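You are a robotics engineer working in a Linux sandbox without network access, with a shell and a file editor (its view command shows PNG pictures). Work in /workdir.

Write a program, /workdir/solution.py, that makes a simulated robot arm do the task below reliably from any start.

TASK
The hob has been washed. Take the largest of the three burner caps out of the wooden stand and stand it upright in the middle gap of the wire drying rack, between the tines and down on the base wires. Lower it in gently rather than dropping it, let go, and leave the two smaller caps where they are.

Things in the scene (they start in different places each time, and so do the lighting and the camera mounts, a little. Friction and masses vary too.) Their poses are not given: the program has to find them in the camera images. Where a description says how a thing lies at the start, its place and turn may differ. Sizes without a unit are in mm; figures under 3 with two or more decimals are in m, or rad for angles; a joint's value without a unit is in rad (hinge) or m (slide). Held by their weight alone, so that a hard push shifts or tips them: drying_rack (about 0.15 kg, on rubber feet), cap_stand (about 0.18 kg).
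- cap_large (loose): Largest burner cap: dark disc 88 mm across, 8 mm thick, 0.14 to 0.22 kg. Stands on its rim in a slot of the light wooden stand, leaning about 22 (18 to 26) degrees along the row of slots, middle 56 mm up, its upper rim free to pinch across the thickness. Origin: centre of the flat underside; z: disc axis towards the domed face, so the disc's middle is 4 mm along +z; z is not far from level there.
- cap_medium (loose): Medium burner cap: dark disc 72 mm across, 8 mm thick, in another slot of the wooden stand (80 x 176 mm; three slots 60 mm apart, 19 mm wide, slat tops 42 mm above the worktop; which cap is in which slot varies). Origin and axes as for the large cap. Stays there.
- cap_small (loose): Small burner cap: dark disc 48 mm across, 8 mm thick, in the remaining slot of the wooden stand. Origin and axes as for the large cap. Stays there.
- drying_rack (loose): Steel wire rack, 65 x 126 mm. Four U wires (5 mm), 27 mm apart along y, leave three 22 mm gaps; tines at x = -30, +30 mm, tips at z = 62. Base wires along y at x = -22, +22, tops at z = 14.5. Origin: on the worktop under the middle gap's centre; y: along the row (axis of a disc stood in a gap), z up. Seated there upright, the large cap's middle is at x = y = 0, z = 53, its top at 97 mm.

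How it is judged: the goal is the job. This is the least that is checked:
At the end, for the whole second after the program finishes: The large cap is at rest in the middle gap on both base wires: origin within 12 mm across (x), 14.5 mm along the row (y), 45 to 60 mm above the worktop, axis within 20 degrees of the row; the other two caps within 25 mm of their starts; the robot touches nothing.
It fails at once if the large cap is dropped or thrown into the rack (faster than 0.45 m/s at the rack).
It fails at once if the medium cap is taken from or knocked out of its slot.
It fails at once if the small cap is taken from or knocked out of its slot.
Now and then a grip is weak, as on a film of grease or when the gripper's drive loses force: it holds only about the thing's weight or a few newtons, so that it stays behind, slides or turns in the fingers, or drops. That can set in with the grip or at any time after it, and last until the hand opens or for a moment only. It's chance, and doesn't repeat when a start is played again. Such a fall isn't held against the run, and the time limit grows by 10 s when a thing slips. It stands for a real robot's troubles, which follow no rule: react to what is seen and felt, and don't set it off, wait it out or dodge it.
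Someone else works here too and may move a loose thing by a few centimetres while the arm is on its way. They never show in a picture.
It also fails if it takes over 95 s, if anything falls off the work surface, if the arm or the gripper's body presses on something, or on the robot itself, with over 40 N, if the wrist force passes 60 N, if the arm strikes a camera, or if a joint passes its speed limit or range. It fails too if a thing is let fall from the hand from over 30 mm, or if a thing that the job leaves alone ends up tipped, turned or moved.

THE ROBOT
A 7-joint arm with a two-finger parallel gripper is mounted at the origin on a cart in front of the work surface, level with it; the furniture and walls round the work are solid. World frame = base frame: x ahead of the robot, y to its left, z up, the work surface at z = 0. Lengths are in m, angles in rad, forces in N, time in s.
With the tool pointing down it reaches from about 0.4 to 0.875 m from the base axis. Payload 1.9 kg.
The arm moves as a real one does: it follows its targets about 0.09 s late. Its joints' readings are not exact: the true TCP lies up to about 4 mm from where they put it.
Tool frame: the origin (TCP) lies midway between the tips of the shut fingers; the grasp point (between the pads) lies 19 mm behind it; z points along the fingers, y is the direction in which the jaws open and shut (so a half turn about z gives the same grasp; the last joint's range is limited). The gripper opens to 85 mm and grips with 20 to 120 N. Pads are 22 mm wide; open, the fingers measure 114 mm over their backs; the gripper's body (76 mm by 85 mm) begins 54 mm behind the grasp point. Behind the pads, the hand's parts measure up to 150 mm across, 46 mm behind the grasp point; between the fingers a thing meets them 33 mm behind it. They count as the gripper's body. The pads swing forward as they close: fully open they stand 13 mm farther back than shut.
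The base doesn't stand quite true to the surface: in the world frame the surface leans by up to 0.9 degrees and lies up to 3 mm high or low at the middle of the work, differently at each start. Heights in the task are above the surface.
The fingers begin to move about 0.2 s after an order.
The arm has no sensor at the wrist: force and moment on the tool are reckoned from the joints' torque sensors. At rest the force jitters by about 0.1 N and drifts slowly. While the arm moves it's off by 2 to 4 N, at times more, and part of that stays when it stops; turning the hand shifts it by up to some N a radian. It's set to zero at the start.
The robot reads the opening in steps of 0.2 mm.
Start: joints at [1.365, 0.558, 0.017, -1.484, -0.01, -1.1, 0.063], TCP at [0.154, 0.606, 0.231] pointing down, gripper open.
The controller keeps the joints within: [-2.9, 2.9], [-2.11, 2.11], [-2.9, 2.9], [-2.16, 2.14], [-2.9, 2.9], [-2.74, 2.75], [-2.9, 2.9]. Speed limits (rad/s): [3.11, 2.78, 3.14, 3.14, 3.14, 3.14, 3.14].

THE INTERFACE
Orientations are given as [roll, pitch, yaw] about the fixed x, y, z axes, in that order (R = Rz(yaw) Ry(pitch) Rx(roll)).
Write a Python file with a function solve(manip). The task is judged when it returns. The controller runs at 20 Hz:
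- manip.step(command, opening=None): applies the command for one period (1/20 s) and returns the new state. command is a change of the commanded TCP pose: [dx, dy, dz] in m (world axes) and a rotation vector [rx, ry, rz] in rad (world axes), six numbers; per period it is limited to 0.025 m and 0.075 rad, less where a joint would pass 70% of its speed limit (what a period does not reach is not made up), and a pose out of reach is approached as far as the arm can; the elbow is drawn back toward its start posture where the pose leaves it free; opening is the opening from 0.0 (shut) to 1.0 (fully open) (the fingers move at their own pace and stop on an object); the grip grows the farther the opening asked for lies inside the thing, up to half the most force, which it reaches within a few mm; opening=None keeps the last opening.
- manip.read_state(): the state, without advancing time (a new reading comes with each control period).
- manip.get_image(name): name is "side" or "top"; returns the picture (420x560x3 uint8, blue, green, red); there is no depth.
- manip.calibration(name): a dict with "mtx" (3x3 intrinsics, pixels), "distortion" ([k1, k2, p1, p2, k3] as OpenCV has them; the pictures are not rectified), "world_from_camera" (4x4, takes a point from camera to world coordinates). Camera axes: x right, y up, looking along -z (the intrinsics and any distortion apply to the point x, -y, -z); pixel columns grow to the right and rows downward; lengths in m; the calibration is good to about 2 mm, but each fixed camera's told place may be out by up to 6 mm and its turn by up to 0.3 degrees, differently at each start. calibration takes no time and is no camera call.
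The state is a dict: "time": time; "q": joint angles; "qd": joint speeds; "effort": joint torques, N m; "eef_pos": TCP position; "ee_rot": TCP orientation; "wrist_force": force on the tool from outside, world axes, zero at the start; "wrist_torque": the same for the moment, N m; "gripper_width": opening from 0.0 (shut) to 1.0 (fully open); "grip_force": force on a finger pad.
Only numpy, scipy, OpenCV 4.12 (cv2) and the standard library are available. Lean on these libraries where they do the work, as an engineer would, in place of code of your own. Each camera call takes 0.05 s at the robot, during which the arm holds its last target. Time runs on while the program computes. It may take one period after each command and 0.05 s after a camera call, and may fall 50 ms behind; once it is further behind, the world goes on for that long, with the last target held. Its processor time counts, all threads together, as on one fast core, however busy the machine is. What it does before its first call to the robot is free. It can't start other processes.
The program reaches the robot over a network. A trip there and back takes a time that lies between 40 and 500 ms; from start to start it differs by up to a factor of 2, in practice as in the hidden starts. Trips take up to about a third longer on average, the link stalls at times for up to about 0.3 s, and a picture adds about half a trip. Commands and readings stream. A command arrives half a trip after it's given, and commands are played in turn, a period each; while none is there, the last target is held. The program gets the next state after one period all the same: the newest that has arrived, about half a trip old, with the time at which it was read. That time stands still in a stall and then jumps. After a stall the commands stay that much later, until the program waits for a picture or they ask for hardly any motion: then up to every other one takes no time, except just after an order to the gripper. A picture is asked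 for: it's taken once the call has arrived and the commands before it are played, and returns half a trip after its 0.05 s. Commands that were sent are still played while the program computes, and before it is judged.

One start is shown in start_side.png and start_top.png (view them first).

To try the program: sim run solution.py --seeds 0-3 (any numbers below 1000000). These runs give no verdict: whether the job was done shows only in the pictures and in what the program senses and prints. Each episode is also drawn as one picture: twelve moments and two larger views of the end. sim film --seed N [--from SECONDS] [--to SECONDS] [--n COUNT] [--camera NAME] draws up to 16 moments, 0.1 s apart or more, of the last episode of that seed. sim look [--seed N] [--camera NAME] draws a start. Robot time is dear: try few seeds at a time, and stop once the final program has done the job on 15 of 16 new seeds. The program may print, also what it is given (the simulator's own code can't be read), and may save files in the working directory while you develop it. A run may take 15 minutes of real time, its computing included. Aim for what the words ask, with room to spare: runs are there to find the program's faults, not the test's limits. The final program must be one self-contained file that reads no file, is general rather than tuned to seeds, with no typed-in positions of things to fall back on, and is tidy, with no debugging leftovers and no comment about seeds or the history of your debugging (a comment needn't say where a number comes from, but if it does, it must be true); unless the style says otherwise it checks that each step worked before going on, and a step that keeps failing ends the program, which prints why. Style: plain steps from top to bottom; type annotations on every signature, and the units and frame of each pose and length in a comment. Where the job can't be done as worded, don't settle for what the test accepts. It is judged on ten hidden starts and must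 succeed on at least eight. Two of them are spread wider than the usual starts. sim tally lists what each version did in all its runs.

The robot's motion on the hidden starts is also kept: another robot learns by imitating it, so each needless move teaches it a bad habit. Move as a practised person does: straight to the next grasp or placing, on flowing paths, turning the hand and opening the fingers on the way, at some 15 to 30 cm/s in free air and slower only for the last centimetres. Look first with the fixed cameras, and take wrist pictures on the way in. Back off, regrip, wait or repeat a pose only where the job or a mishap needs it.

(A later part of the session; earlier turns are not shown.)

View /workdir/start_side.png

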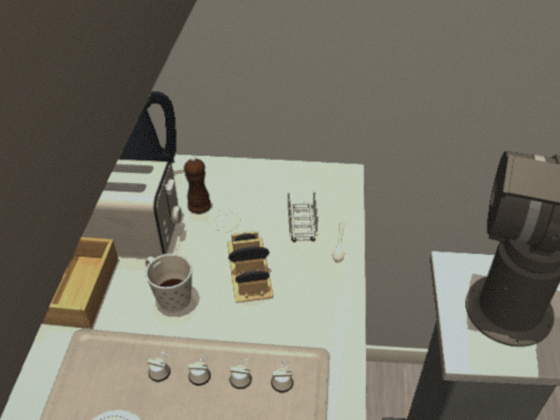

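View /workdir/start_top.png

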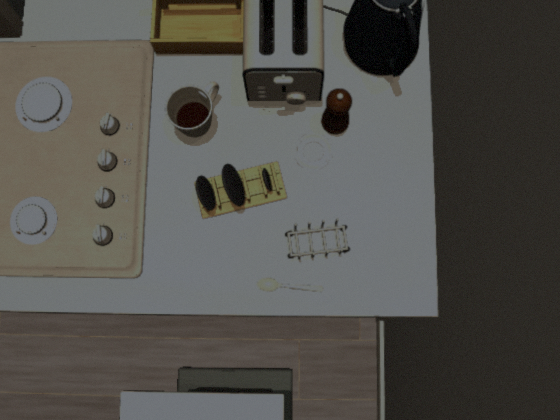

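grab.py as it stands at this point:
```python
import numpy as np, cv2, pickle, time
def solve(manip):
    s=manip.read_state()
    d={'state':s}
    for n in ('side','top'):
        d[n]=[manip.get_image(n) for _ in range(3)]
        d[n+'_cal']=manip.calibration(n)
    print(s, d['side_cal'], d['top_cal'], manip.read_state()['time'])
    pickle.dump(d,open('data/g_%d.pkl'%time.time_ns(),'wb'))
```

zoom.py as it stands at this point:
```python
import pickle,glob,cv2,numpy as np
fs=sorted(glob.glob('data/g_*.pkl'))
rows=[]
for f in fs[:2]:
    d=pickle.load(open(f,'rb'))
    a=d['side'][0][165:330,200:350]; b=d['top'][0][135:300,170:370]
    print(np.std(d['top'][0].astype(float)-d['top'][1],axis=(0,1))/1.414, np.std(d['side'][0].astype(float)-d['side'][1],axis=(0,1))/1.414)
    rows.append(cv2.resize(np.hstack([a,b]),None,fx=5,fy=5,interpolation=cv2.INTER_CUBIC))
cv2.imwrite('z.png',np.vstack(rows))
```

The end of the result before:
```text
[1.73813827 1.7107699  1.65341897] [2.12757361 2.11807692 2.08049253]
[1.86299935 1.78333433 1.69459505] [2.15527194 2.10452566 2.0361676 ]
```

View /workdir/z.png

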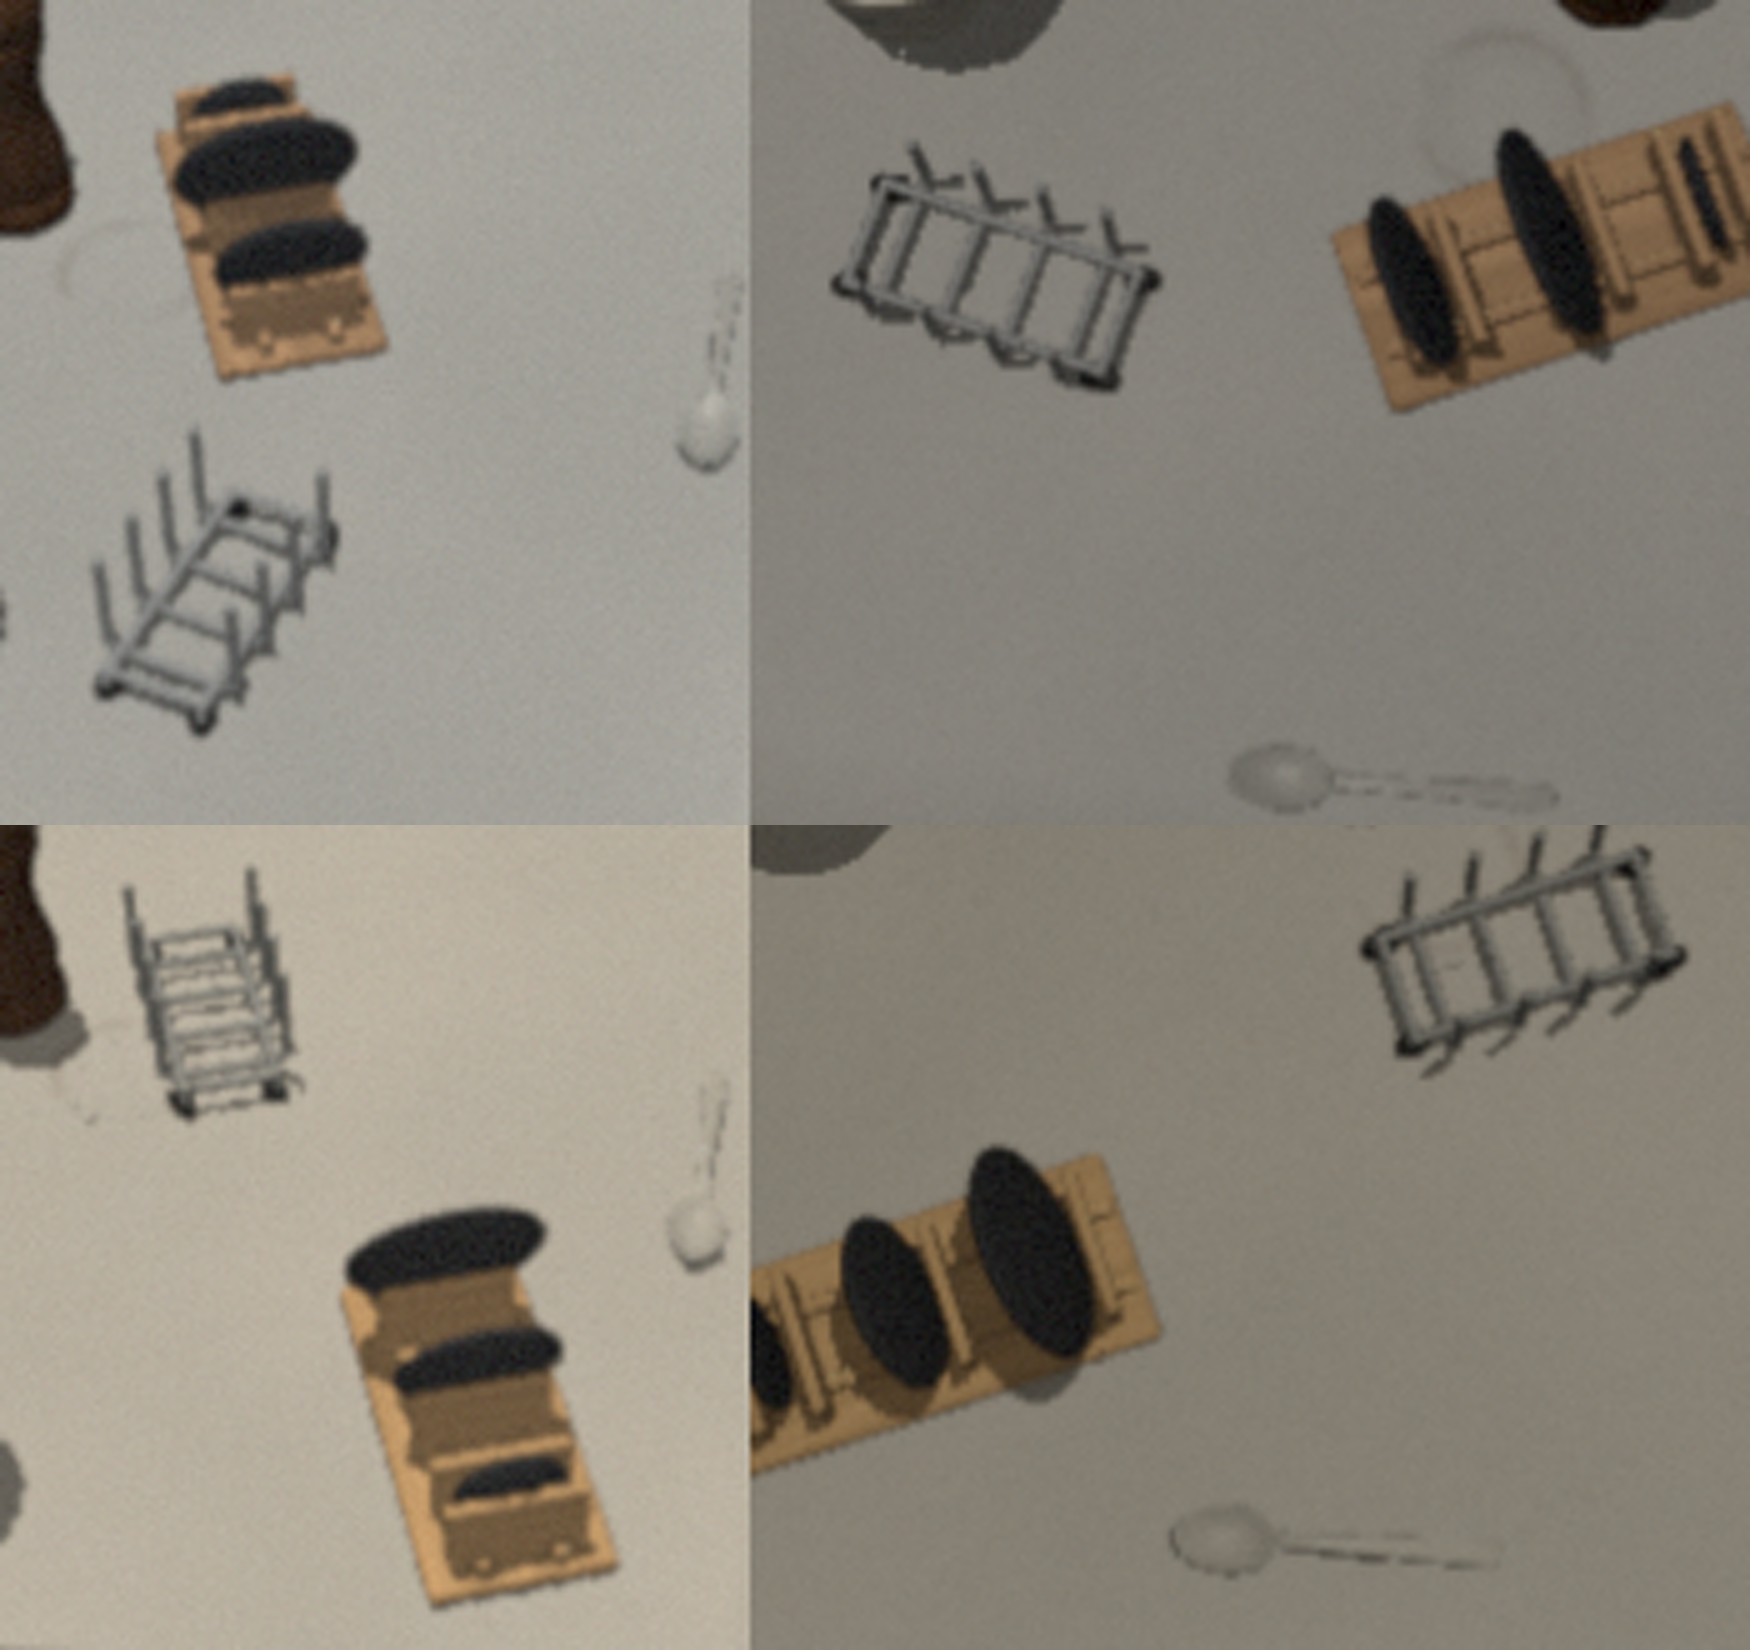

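```bash
cd /workdir; sed -i 's/range(3)/range(1)/; s/    print(s, d.*/    print(manip.read_state()["time"])/' grab.py; time sim run grab.py --seeds 2-15 | grep -v peaks | tr '\n' ' '
cat > mont.py <<'E'
import pickle,glob,cv2,numpy as np
fs=sorted(glob.glob('data/g_*.pkl'))
for n,sl in (('top',np.s_[100:320,140:420]),('side',np.s_[140:360,130:410])):
    t=[]
    for i,f in enumerate(fs):
        d=pickle.load(open(f,'rb')); a=cv2.resize(d[n][0][sl],None,fx=1.7,fy=1.7,interpolation=cv2.INTER_CUBIC)
        cv2.putText(a,str(i),(5,25),0,.8,(0,0,255),2); t.append(a)
    cv2.imwrite('m_%s.png'%n,np.vstack([np.hstack(t[i:i+4]) for i in range(0,16,4)]))
E
python3 mont.py
```

View /workdir/m_top.png

View /workdir/m_side.png

```text
seed 2: ran (2.74 s, 0.14 s of it while the program computed)   printed:     1.1917 seed 3: ran (2.58 s)   printed:     1.05 seed 4: ran (2.28 s)   printed:     0.8083 seed 5: ran (2.92 s)   printed:     1.375 seed 6: ran (2.25 s)   printed:     0.8167 seed 7: ran (2.38 s)   printed:     0.925 seed 8: ran (2.37 s)   printed:     0.9167 seed 9: ran (2.2 s)   printed:     0.725 seed 10: ran (2.6 s)   printed:     1.1083 seed 11: ran (2.94 s)   printed:     1.4 seed 12: ran (2.83 s)   printed:     1.2667 seed 13: ran (2.78 s)   printed:     1.2417 seed 14: ran (2.31 s)   printed:     0.8583 seed 15: ran (2.22 s)   printed:     0.7833 14 run 

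real	1m53.350s
user	0m0.097s
sys	0m0.140s
```

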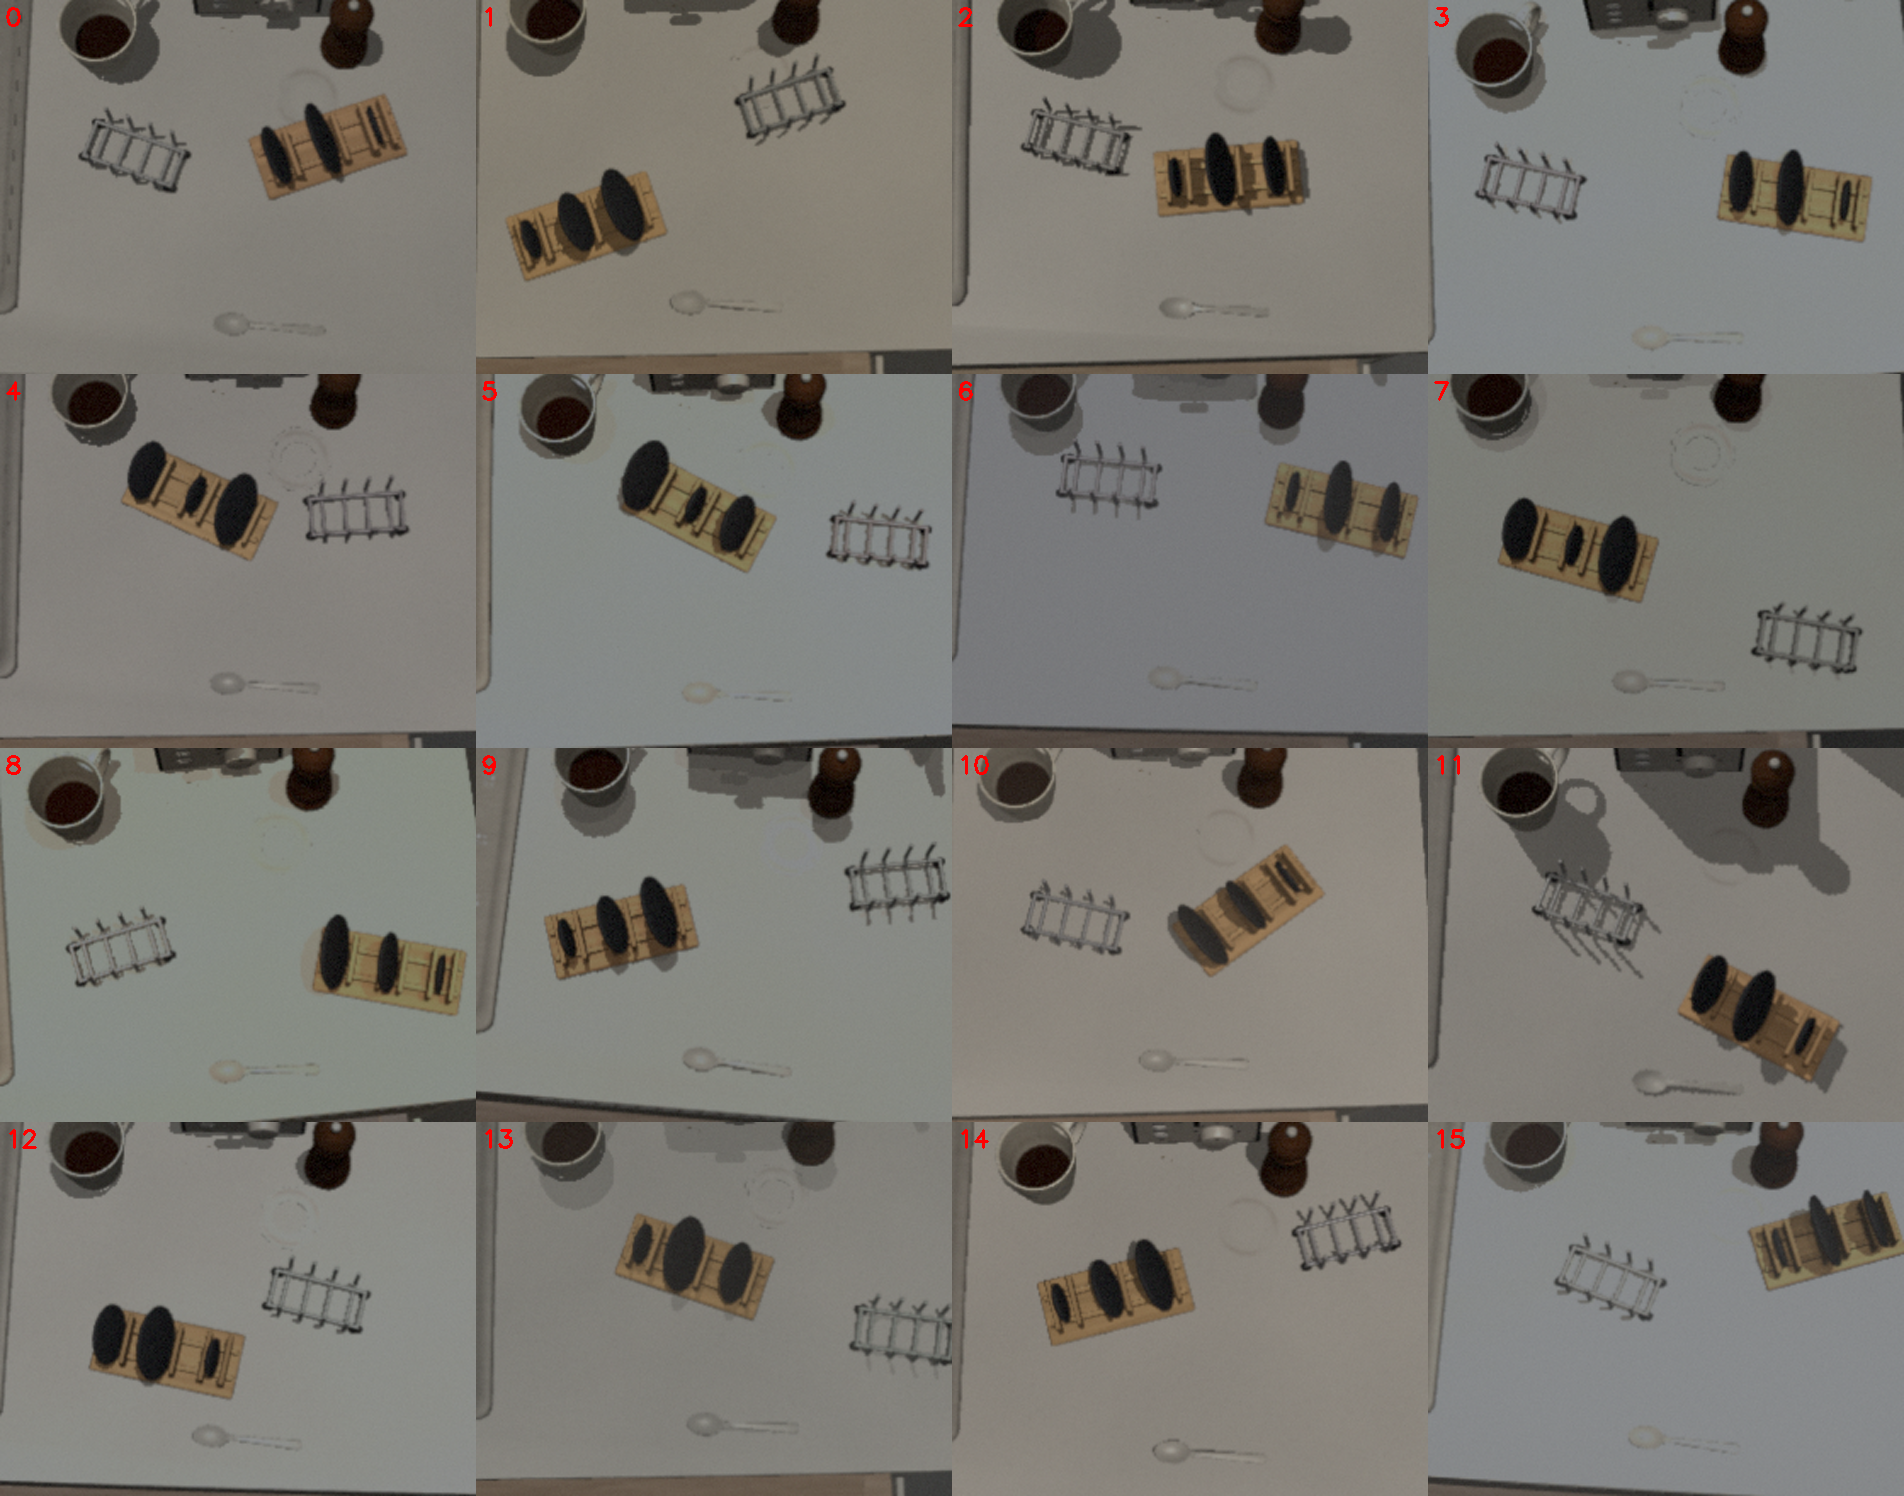

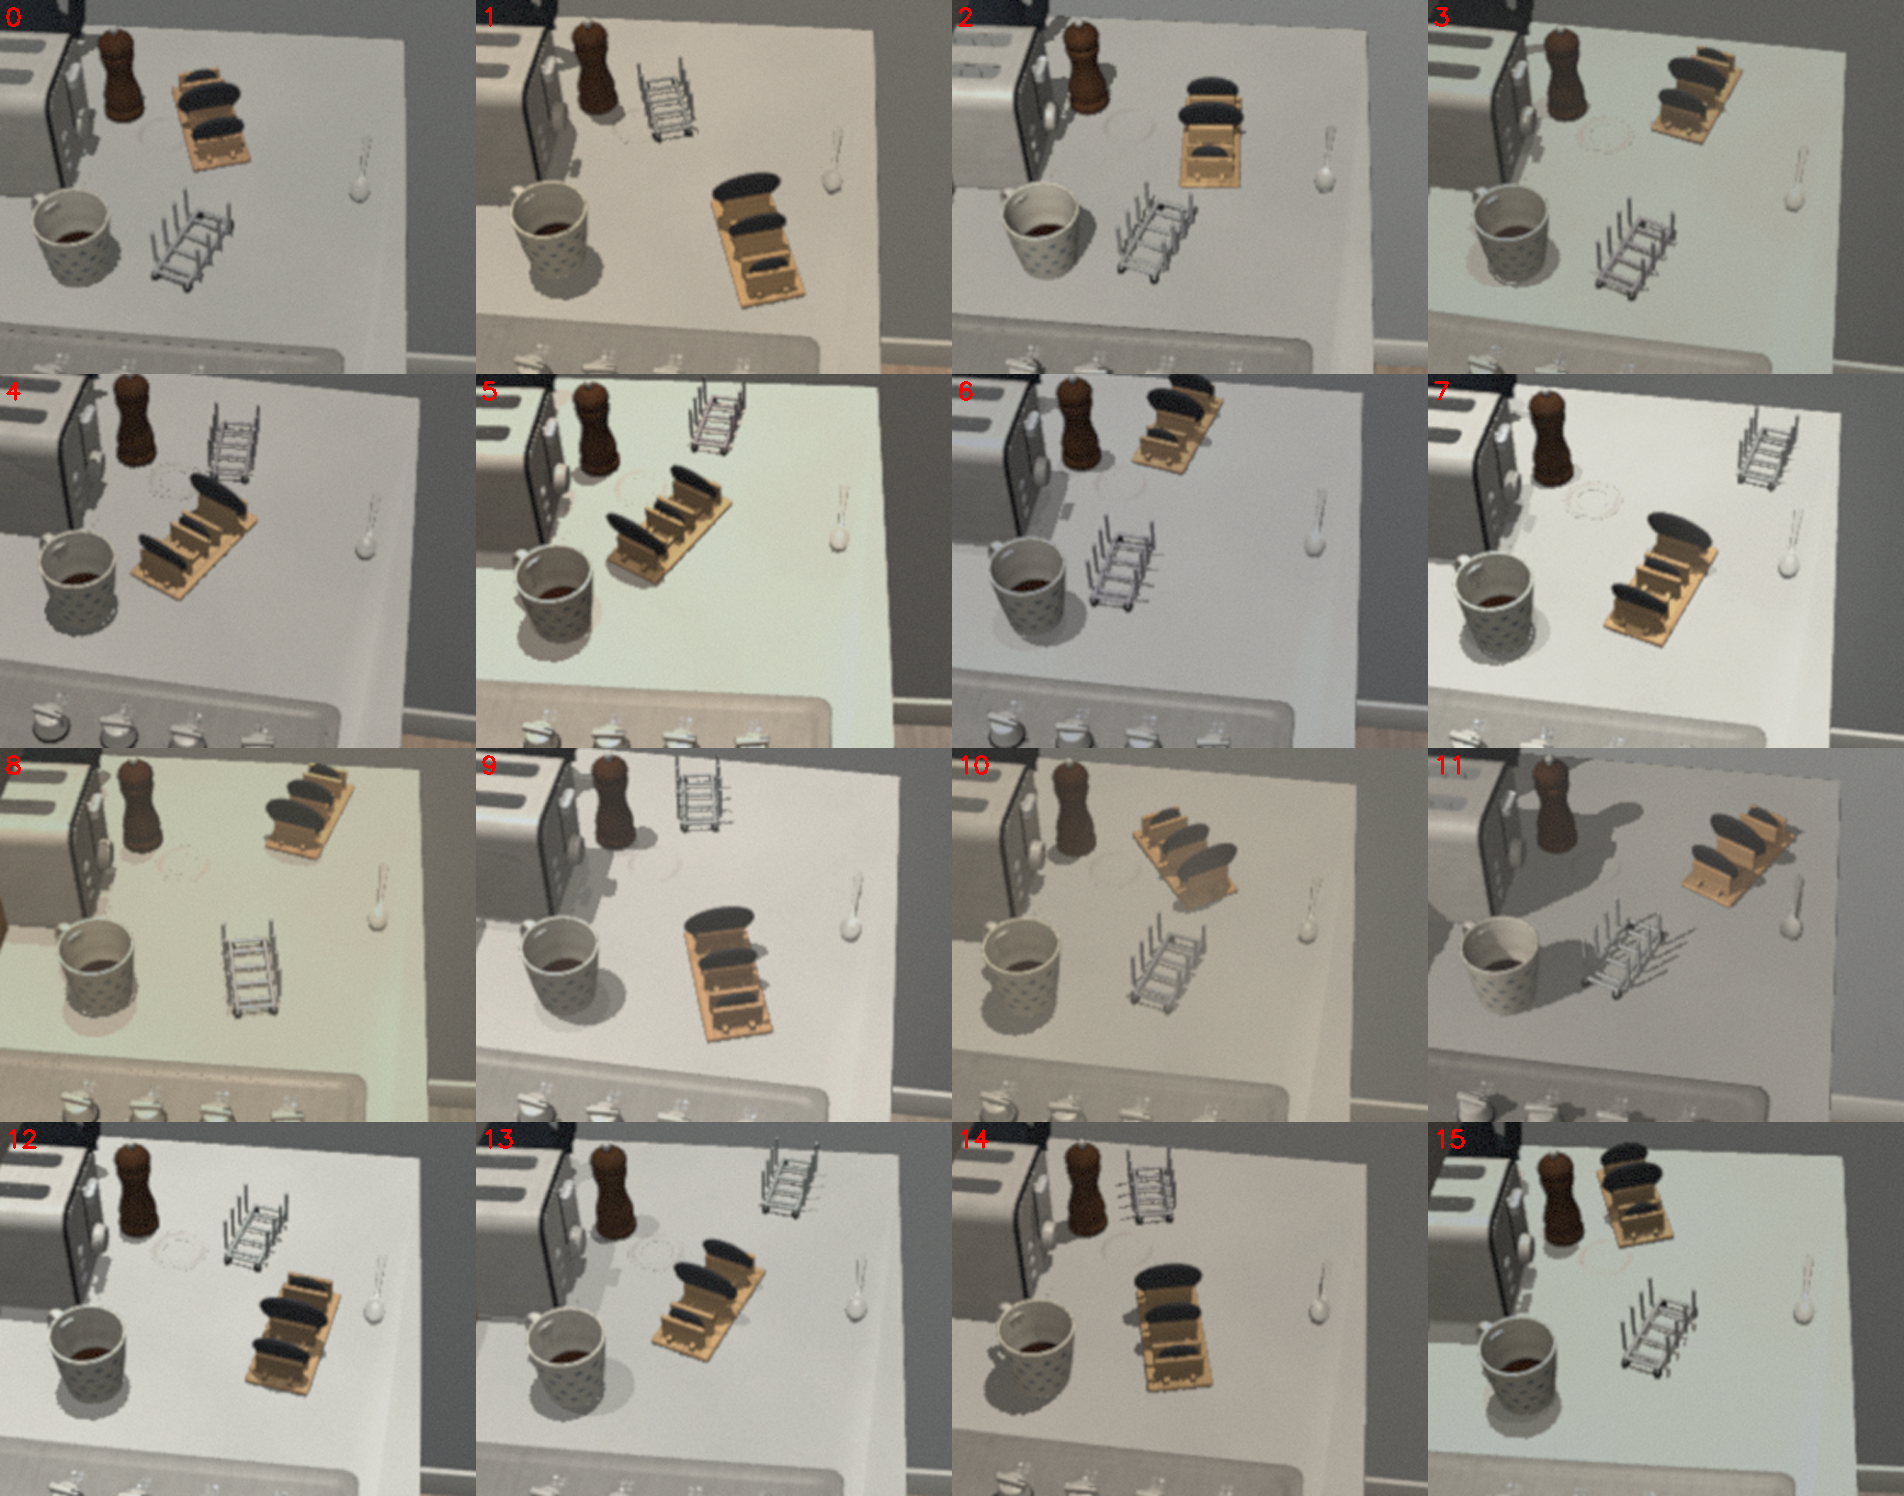

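```bash
cd /workdir; cat > zoom.py <<'E'
import pickle,glob,cv2,numpy as np
fs=sorted(glob.glob('data/g_*.pkl'))
def z(i,n,cx,cy,ox,oy):
    d=pickle.load(open(fs[i],'rb')); im=np.mean(d[n],0)
    x=int(cx/1.7+ox);y=int(cy/1.7+oy)
    a=im[y-45:y+45,x-50:x+50]; a=np.clip(a*200/np.percentile(a,90),0,255).astype(np.uint8)
    return cv2.resize(a,None,fx=6,fy=6,interpolation=cv2.INTER_CUBIC)
S=(130,140);T=(140,100)
r=[[z(3,'side',205,245,*S),z(8,'side',250,220,*S),z(15,'side',228,205,*S)],
[z(3,'top',102,185,*T),z(8,'top',120,200,*T),z(15,'top',182,155,*T)],
[z(5,'side',195,150,*S),z(7,'side',235,205,*S),z(8,'top',390,215,*T)]]
cv2.imwrite('z.png',np.vstack([np.hstack(x) for x in r]))
E
python3 zoom.py
```

View /workdir/z.png

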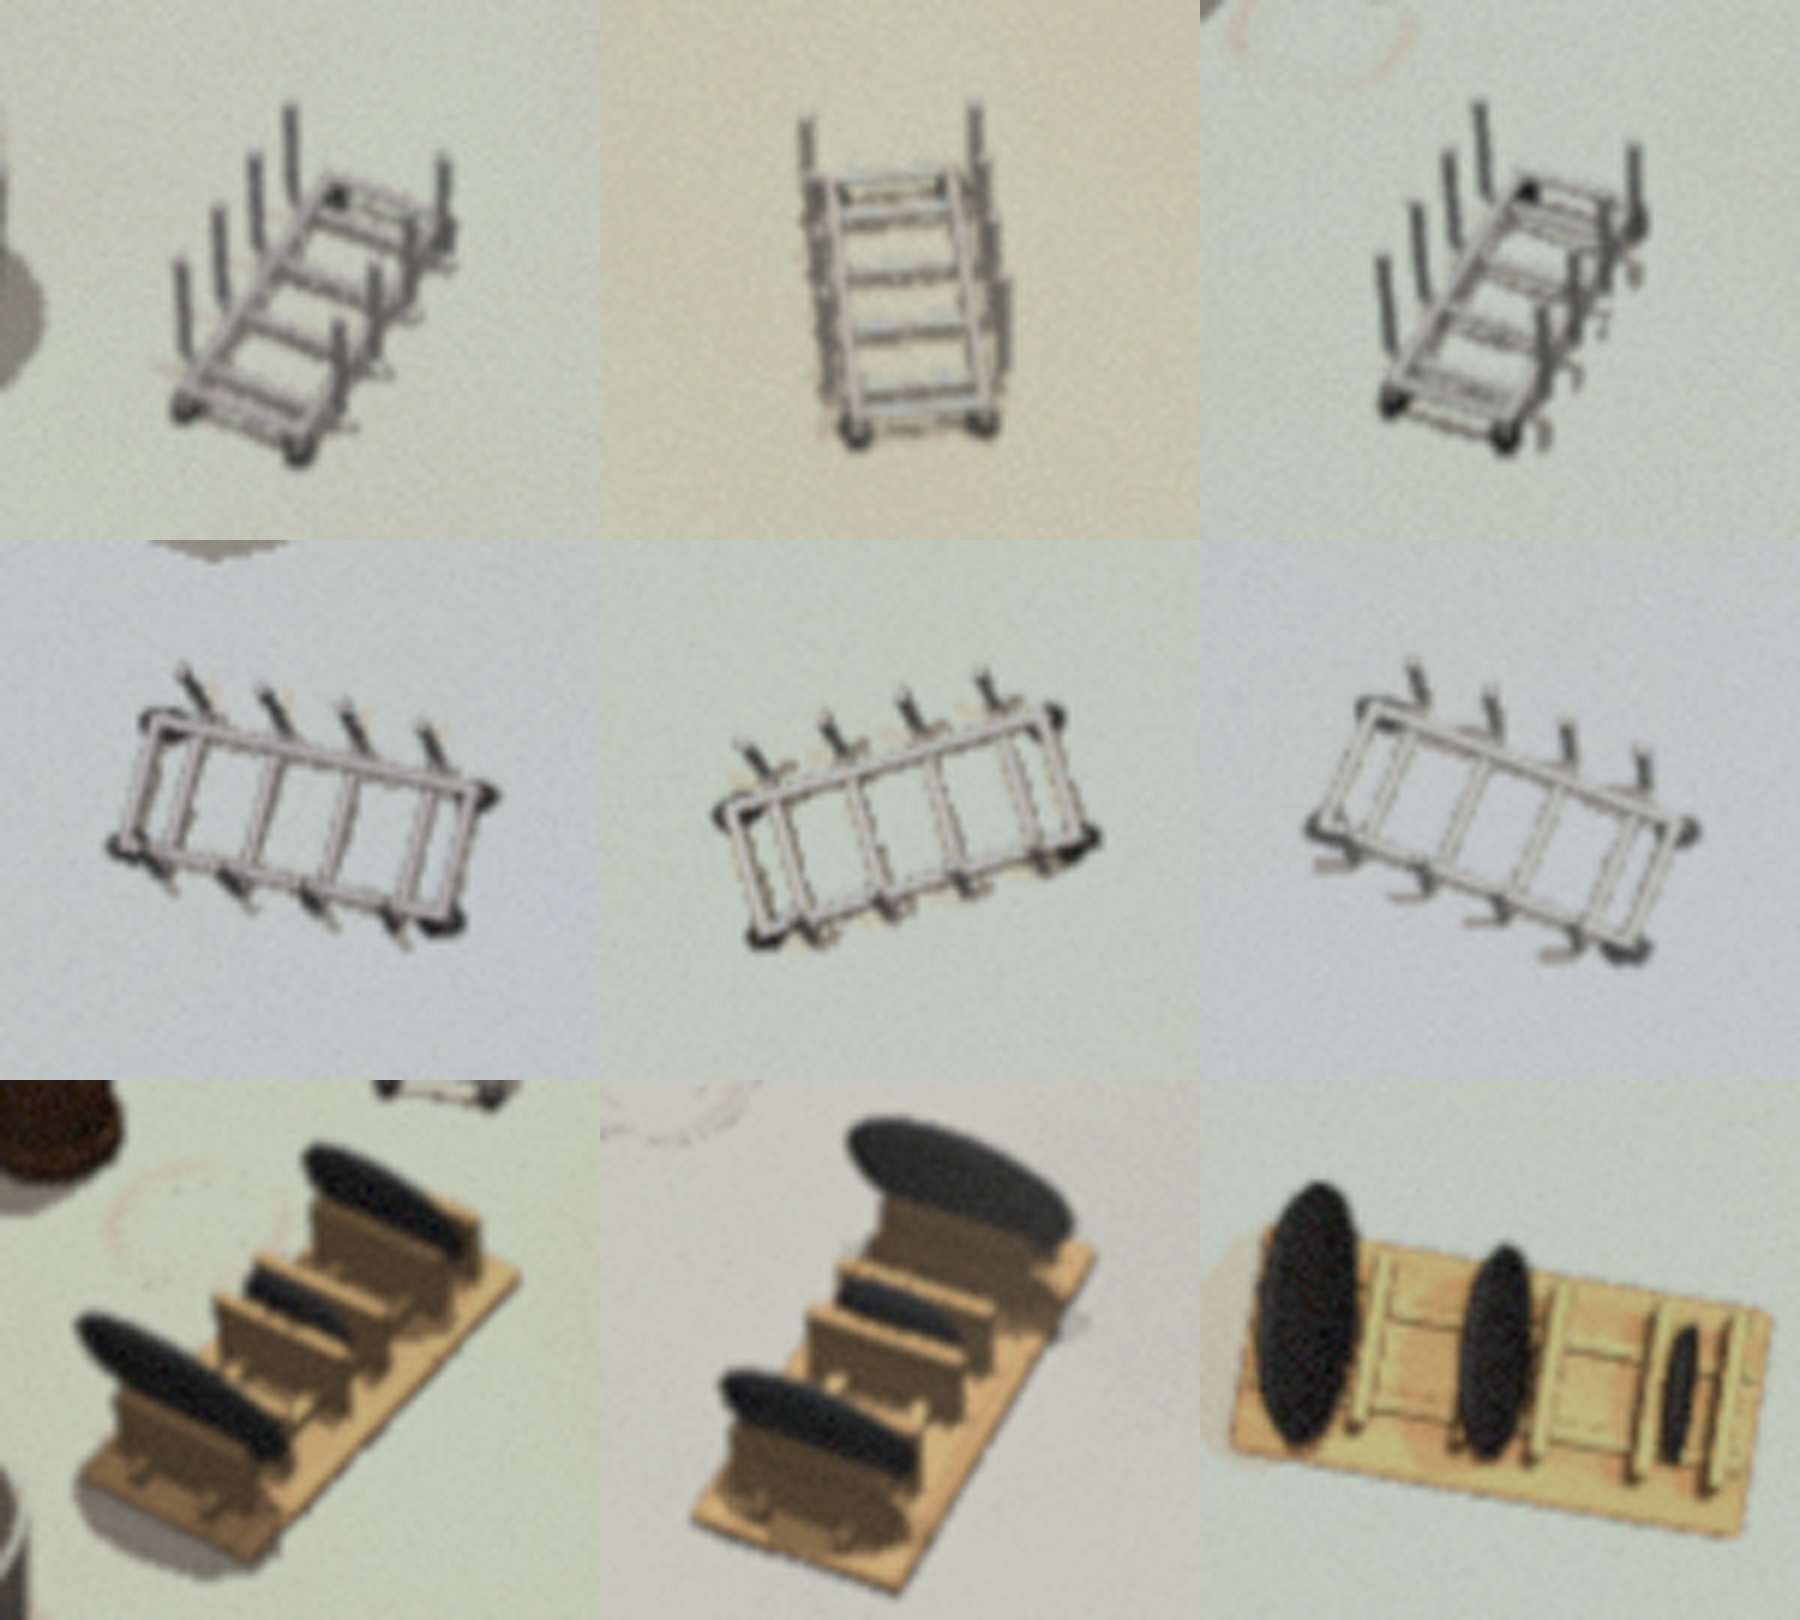

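```bash
cd /workdir; cat > vis.py <<'E'
import cv2, numpy as np
from scipy.optimize import least_squares
from scipy import ndimage
from scipy.spatial.transform import Rotation
cv2.setNumThreads(1)
CELL=0.002; GRID_X=(0.33,0.80); GRID_Y=(-0.46,0.20)
GRID_SIZE=(int((GRID_Y[1]-GRID_Y[0])/CELL),int((GRID_X[1]-GRID_X[0])/CELL))
class Camera:
    def __init__(s,c):
        s.K=np.array(c['mtx']); s.D=np.array(c['distortion']); T=np.array(c['world_from_camera'])
        s.R=np.diag([1.,-1,-1])@T[:3,:3].T; s.p=T[:3,3].copy(); s.rv=cv2.Rodrigues(s.R)[0]
    def project(s,P):
        return cv2.projectPoints(np.reshape(P,(-1,3))-s.p,s.rv,np.zeros(3),s.K,s.D)[0].reshape(P.shape[:-1]+(2,))
    def scale(s,P): return s.K[0,0]/((P-s.p)@s.R[2])
    def plan(s,img,z):
        H=s.R@np.array([[0,CELL,GRID_X[0]-s.p[0]],[CELL,0,GRID_Y[0]-s.p[1]],[0,0,z-s.p[2]]])
        m=cv2.initUndistortRectifyMap(s.K,s.D,np.linalg.inv(H),np.eye(3),GRID_SIZE,cv2.CV_32FC1)
        return cv2.remap(img,*m,cv2.INTER_LINEAR)
def place(P,pose):
    c,s=np.cos(pose[2]),np.sin(pose[2])
    return P@np.array([[c,s,0],[-s,c,0],[0,0,1]])+[pose[0],pose[1],0]
TY=np.array([-1.5,-.5,.5,1.5])*.027
def rack_wires(END=.0565,UZ=.007,FZ=.004,TIP=.0595):
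    t=[[(x,y,UZ),(x,y,TIP)] for x in(-.03,.03) for y in TY]
    u=[[(-.03,y,UZ),(.03,y,UZ)] for y in TY]
    f=[[(x,-END,.012),(x,END,.012)] for x in(-.022,.022)]+[[(-.022,y,.012),(.022,y,.012)] for y in(-END,END)]
    ft=[[(x,y,.001),(x,y,FZ)] for x in(-.022,.022) for y in(-END,END)]
    return np.array(t+u+f+ft)
WIRES=rack_wires()
def darkness(img):
    g=cv2.GaussianBlur(img.astype(np.float32).mean(2),(0,0),.6)
    bg=cv2.morphologyEx(g,cv2.MORPH_CLOSE,np.ones((7,7),np.uint8))
    return (bg-g)/(bg+15)
def rack_scores(cam,img,yaws):
    d=np.minimum(darkness(img),.35)
    tine=np.mean([cam.plan(d,z) for z in(.02,.03,.04,.05,.057)],0); foot=cam.plan(d,.003); fr=cam.plan(d,.008)
    pad=45; L=[np.pad(m,pad) for m in(tine,foot,fr)]
    pts=[(0,x,y,1/8) for x in(-.03,.03) for y in TY]+[(0,x,y,-1/16) for x in(-.041,.041) for y in TY]+[(0,x,y,-.5/10) for x in(-.03,.03) for y in np.arange(-2,3)*.027]
    pts+=[(1,x,y,.8/4) for x in(-.024,.024) for y in(-.059,.059)]+[(1,x,y,-.4/4) for x in(-.01,.01) for y in(-.074,.074)]
    pts=np.array(pts); out=np.zeros((len(yaws),)+tine.shape,np.float32); h,w=tine.shape
    for o,a in zip(out,yaws):
        q=np.rint(place(np.c_[pts[:,1:3],0*pts[:,0]],(0,0,a))/CELL).astype(int)+pad
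        for (l,_,_,wt),(i,j,_) in zip(pts,q): o+=np.float32(wt)*L[int(l)][i:i+h,j:j+w]
    return out
def coarse_rack(cams,imgs):
    yaws=np.radians(np.arange(-60,61,3))
    S=[rack_scores(c,i,yaws) for c,i in zip(cams,imgs)]
    M=[np.array([cv2.dilate(x,np.ones((11,11),np.uint8)) for x in s]) for s in S]
    res=[]
    for a,b in((0,1),(1,0)):
        T=S[a]+M[b]; k,i,j=np.unravel_index(T.argmax(),T.shape)
        res.append(np.array([GRID_X[0]+i*CELL,GRID_Y[0]+j*CELL,yaws[k]]))
        T2=T.copy(); T2[:,max(i-5,0):i+6,max(j-5,0):j+6]=0
        print('  %.3f/%.3f'%(T.max(),T2.max()),end='')
    return res
def seg_dist(px,ends):
    a=ends[:,0].astype(np.float32); d=(ends[:,1]-ends[:,0]).astype(np.float32)
    x=px[0]-a[:,:1]; y=px[1]-a[:,1:]
    t=np.clip((x*d[:,:1]+y*d[:,1:])/((d*d).sum(1,keepdims=True)+1e-6),0,1)
    x-=t*d[:,:1]; y-=t*d[:,1:]
    return np.sqrt(x*x+y*y)
def cover(d,r): return np.clip(.5+(r-d)/2.0,0,1)
def rack_layers(cam,px,pose,light,W,FR=.0065):
    P=place(W,pose); k=np.float32(cam.scale(P[0,0]))
    Sh=P.copy(); Sh[...,:2]+=P[...,2:]*light; Sh[...,2]=0
    e=cam.project(np.concatenate([P,Sh[:16]])); d=seg_dist(px,e)
    r=.0025*k
    tine=cover(d[:8].min(0),r); dl=d[8:16].min(0)
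    lev=cover(dl,r)*(1-tine); core=cover(dl,.4*r)*(1-tine)
    free=1-tine-lev
    foot=cover(d[16:20].min(0),FR*k)*free
    sh=cover(d[20:].min(0),r*.8)*(free-foot)
    return np.stack([tine,lev,core,foot,sh,np.ones_like(sh)],1)
def rack_pixels(cam,img,pose):
    e=cam.project(place(WIRES,pose)); m=np.zeros(img.shape[:2],np.uint8)
    cv2.polylines(m,np.rint(e).astype(np.int32),False,1,9)
    v,u=np.nonzero(m)
    g=cv2.GaussianBlur(img.astype(np.float32).mean(2),(0,0),.5)
    bg=cv2.medianBlur(cv2.morphologyEx(g.astype(np.uint8),cv2.MORPH_CLOSE,np.ones((9,9),np.uint8)),9).astype(np.float32)
    return np.array([u,v],np.float32),(g/(bg+1))[v,u]
def rack_res(cam,px,y,pose,light,W=WIRES,FR=.0065,full=False):
    A=rack_layers(cam,px,pose,light,W,FR).astype(float)
    c=np.linalg.solve(A.T@A+1e-3*np.eye(6),A.T@y)
    if full: return A@c,c
    return A@c-y
def fit_rack(cams,imgs,poses):
    D=[rack_pixels(c,i,p) for c,i,p in zip(cams,imgs,poses)]
    L=[np.array([a,b]) for a in np.arange(-.9,1,.3) for b in np.arange(-.9,1,.3)]
    l=min(L,key=lambda l:sum((rack_res(c,d[0][:,::2],d[1][::2],p,l)**2).sum() for c,d,p in zip(cams,D,poses)))
    out=[]
    for c,d,p in zip(cams,D,poses):
        x0=np.r_[p,l]; sc=np.array([.001,.001,.02,.05,.05])
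        r=least_squares(lambda x:rack_res(c,*d,(x0+(x-1)*sc)[:3],(x0+(x-1)*sc)[3:]),np.ones(5),diff_step=None,jac='2-point',max_nfev=15,ftol=1e-3) if 0 else \
          least_squares(lambda x:rack_res(c,*d,(x0+(x-100)*sc)[:3],(x0+(x-100)*sc)[3:]),np.full(5,100.),diff_step=1e-3,max_nfev=15,ftol=1e-3,xtol=1e-5)
        out.append((x0+(r.x-100)*sc,1-np.var(r.fun)/np.var(d[1]),d))
    return out
E
cat > t1.py <<'E'
from vis import *
import pickle,glob,time
np.set_printoptions(precision=3,suppress=True,linewidth=200)
tiles=[];R=[]
for i,f in enumerate(sorted(glob.glob('data/g_*.pkl'))):
    d=pickle.load(open(f,'rb')); cams=[Camera(d[n+'_cal']) for n in('top','side')]; imgs=[d[n][0] for n in('top','side')]
    t=time.time(); print(i,end=''); ps=coarse_rack(cams,imgs); t1=time.time(); o=fit_rack(cams,imgs,ps)
    print(' t %.2f %.2f'%(t1-t,time.time()-t1),o[0][0],'%.2f %.2f'%(o[0][1],o[1][1]),'diff',(o[1][0]-o[0][0])*[1e3,1e3,57.3,1,1])
    R.append((cams,imgs,o)); row=[]
    for c,im,(x,q,D) in zip(cams,imgs,o):
        m,co=rack_res(c,*D,x[:3],x[3:],full=True); u,v=D[0].astype(int); cu,cv=int(u.mean()),int(v.mean())
        for val in(D[1],m):
            a=np.ones(im.shape[:2]);a[v,u]=val; row.append(cv2.resize(np.clip(a[cv-40:cv+40,cu-40:cu+40]*200,0,255).astype(np.uint8),None,fx=3,fy=3,interpolation=cv2.INTER_CUBIC))
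    tiles.append(np.hstack(row))
cv2.imwrite('z.png',np.vstack([np.hstack(tiles[i:i+2]) for i in range(0,16,2)]))
pickle.dump(R,open('racks.pkl','wb'))
E
OMP_NUM_THREADS=1 python3 t1.py
```

View /workdir/z.png

```text
0  0.900/0.603  0.900/0.677 t 2.44 0.41 [ 0.567 -0.008 -0.348  0.01  -0.2  ] 0.82 0.82 diff [-8.338  4.744  0.437 -0.007  0.006]
1  0.943/0.647  0.943/0.721 t 0.75 0.35 [ 0.594 -0.243  0.306 -0.141  0.175] 0.83 0.81 diff [ 3.78  -9.528 -0.14  -0.049  0.043]
2  0.798/0.561  0.798/0.693 t 0.54 0.41 [ 0.574 -0.006 -0.291 -0.027 -0.518] 0.75 0.74 diff [ 0.953  7.143  0.116 -0.001  0.033]
3  0.923/0.587  0.923/0.755 t 0.91 0.34 [ 0.545  0.005 -0.301 -0.06  -0.047] 0.81 0.79 diff [ 6.226 -0.176  0.572 -0.003  0.001]
4  0.822/0.523  0.822/0.768 t 0.47 0.30 [ 0.563 -0.288  0.054 -0.002 -0.003] 0.81 0.80 diff [-0.158 -0.527 -0.232  0.058 -0.002]
5  0.978/0.558  0.978/0.866 t 0.39 0.33 [ 0.535 -0.35  -0.162  0.101  0.161] 0.76 0.77 diff [ 3.513  3.415  0.866 -0.034 -0.027]
6  0.913/0.499  0.913/0.724 t 0.41 0.32 [ 0.603 -0.052 -0.088 -0.134  0.006] 0.81 0.78 diff [ 0.685  2.245 -0.058 -0.042  0.004]
7  0.925/0.527  0.925/0.810 t 0.88 0.25 [ 0.406 -0.332 -0.198  0.058  0.057] 0.82 0.75 diff [-0.2    1.245  0.53  -0.053 -0.028]
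8  0.833/0.462  0.833/0.668 t 0.36 0.31 [ 0.517 -0.014  0.199 -0.033 -0.205] 0.73 0.82 diff [-1.164 -9.501 -0.055  0.085  0.126]
9  0.772/0.626  0.772/0.718 t 0.30 0.33 [ 0.601 -0.346  0.188 -0.227 -0.019] 0.81 0.76 diff [-4.268 16.103  0.624 -0.149 -0.022]
10  0.781/0.458  0.781/0.650 t 1.48 0.45 [ 0.532 -0.027 -0.256  0.107  0.177] 0.82 0.73 diff [-0.608  4.701  0.568 -0.007  0.028]
11  0.558/0.442  0.558/0.546 t 0.26 0.33 [ 0.557 -0.049 -0.332 -0.64  -0.595] 0.64 0.18 diff [ 4.975 -1.437  1.088  0.508  0.279]
12  0.914/0.483  0.914/0.674 t 0.34 0.32 [ 0.531 -0.246 -0.234  0.005  0.11 ] 0.81 0.81 diff [ 1.999 -4.973  0.647  0.015 -0.004]
13  0.883/0.551  0.883/0.727 t 1.70 0.35 [ 0.465 -0.361 -0.175  0.096  0.065] 0.78 0.74 diff [-7.359 -4.714  0.775 -0.071 -0.   ]
14  0.864/0.594  0.864/0.732 t 0.31 0.44 [ 0.619 -0.327  0.254  0.259  0.163] 0.77 0.79 diff [ 6.349 -8.161 -0.473 -0.023  0.023]
15  0.940/0.570  0.940/0.726 t 2.12 0.31 [ 0.543 -0.068 -0.326 -0.003  0.244] 0.79 0.77 diff [-3.482  1.09   0.156 -0.006 -0.032]
```

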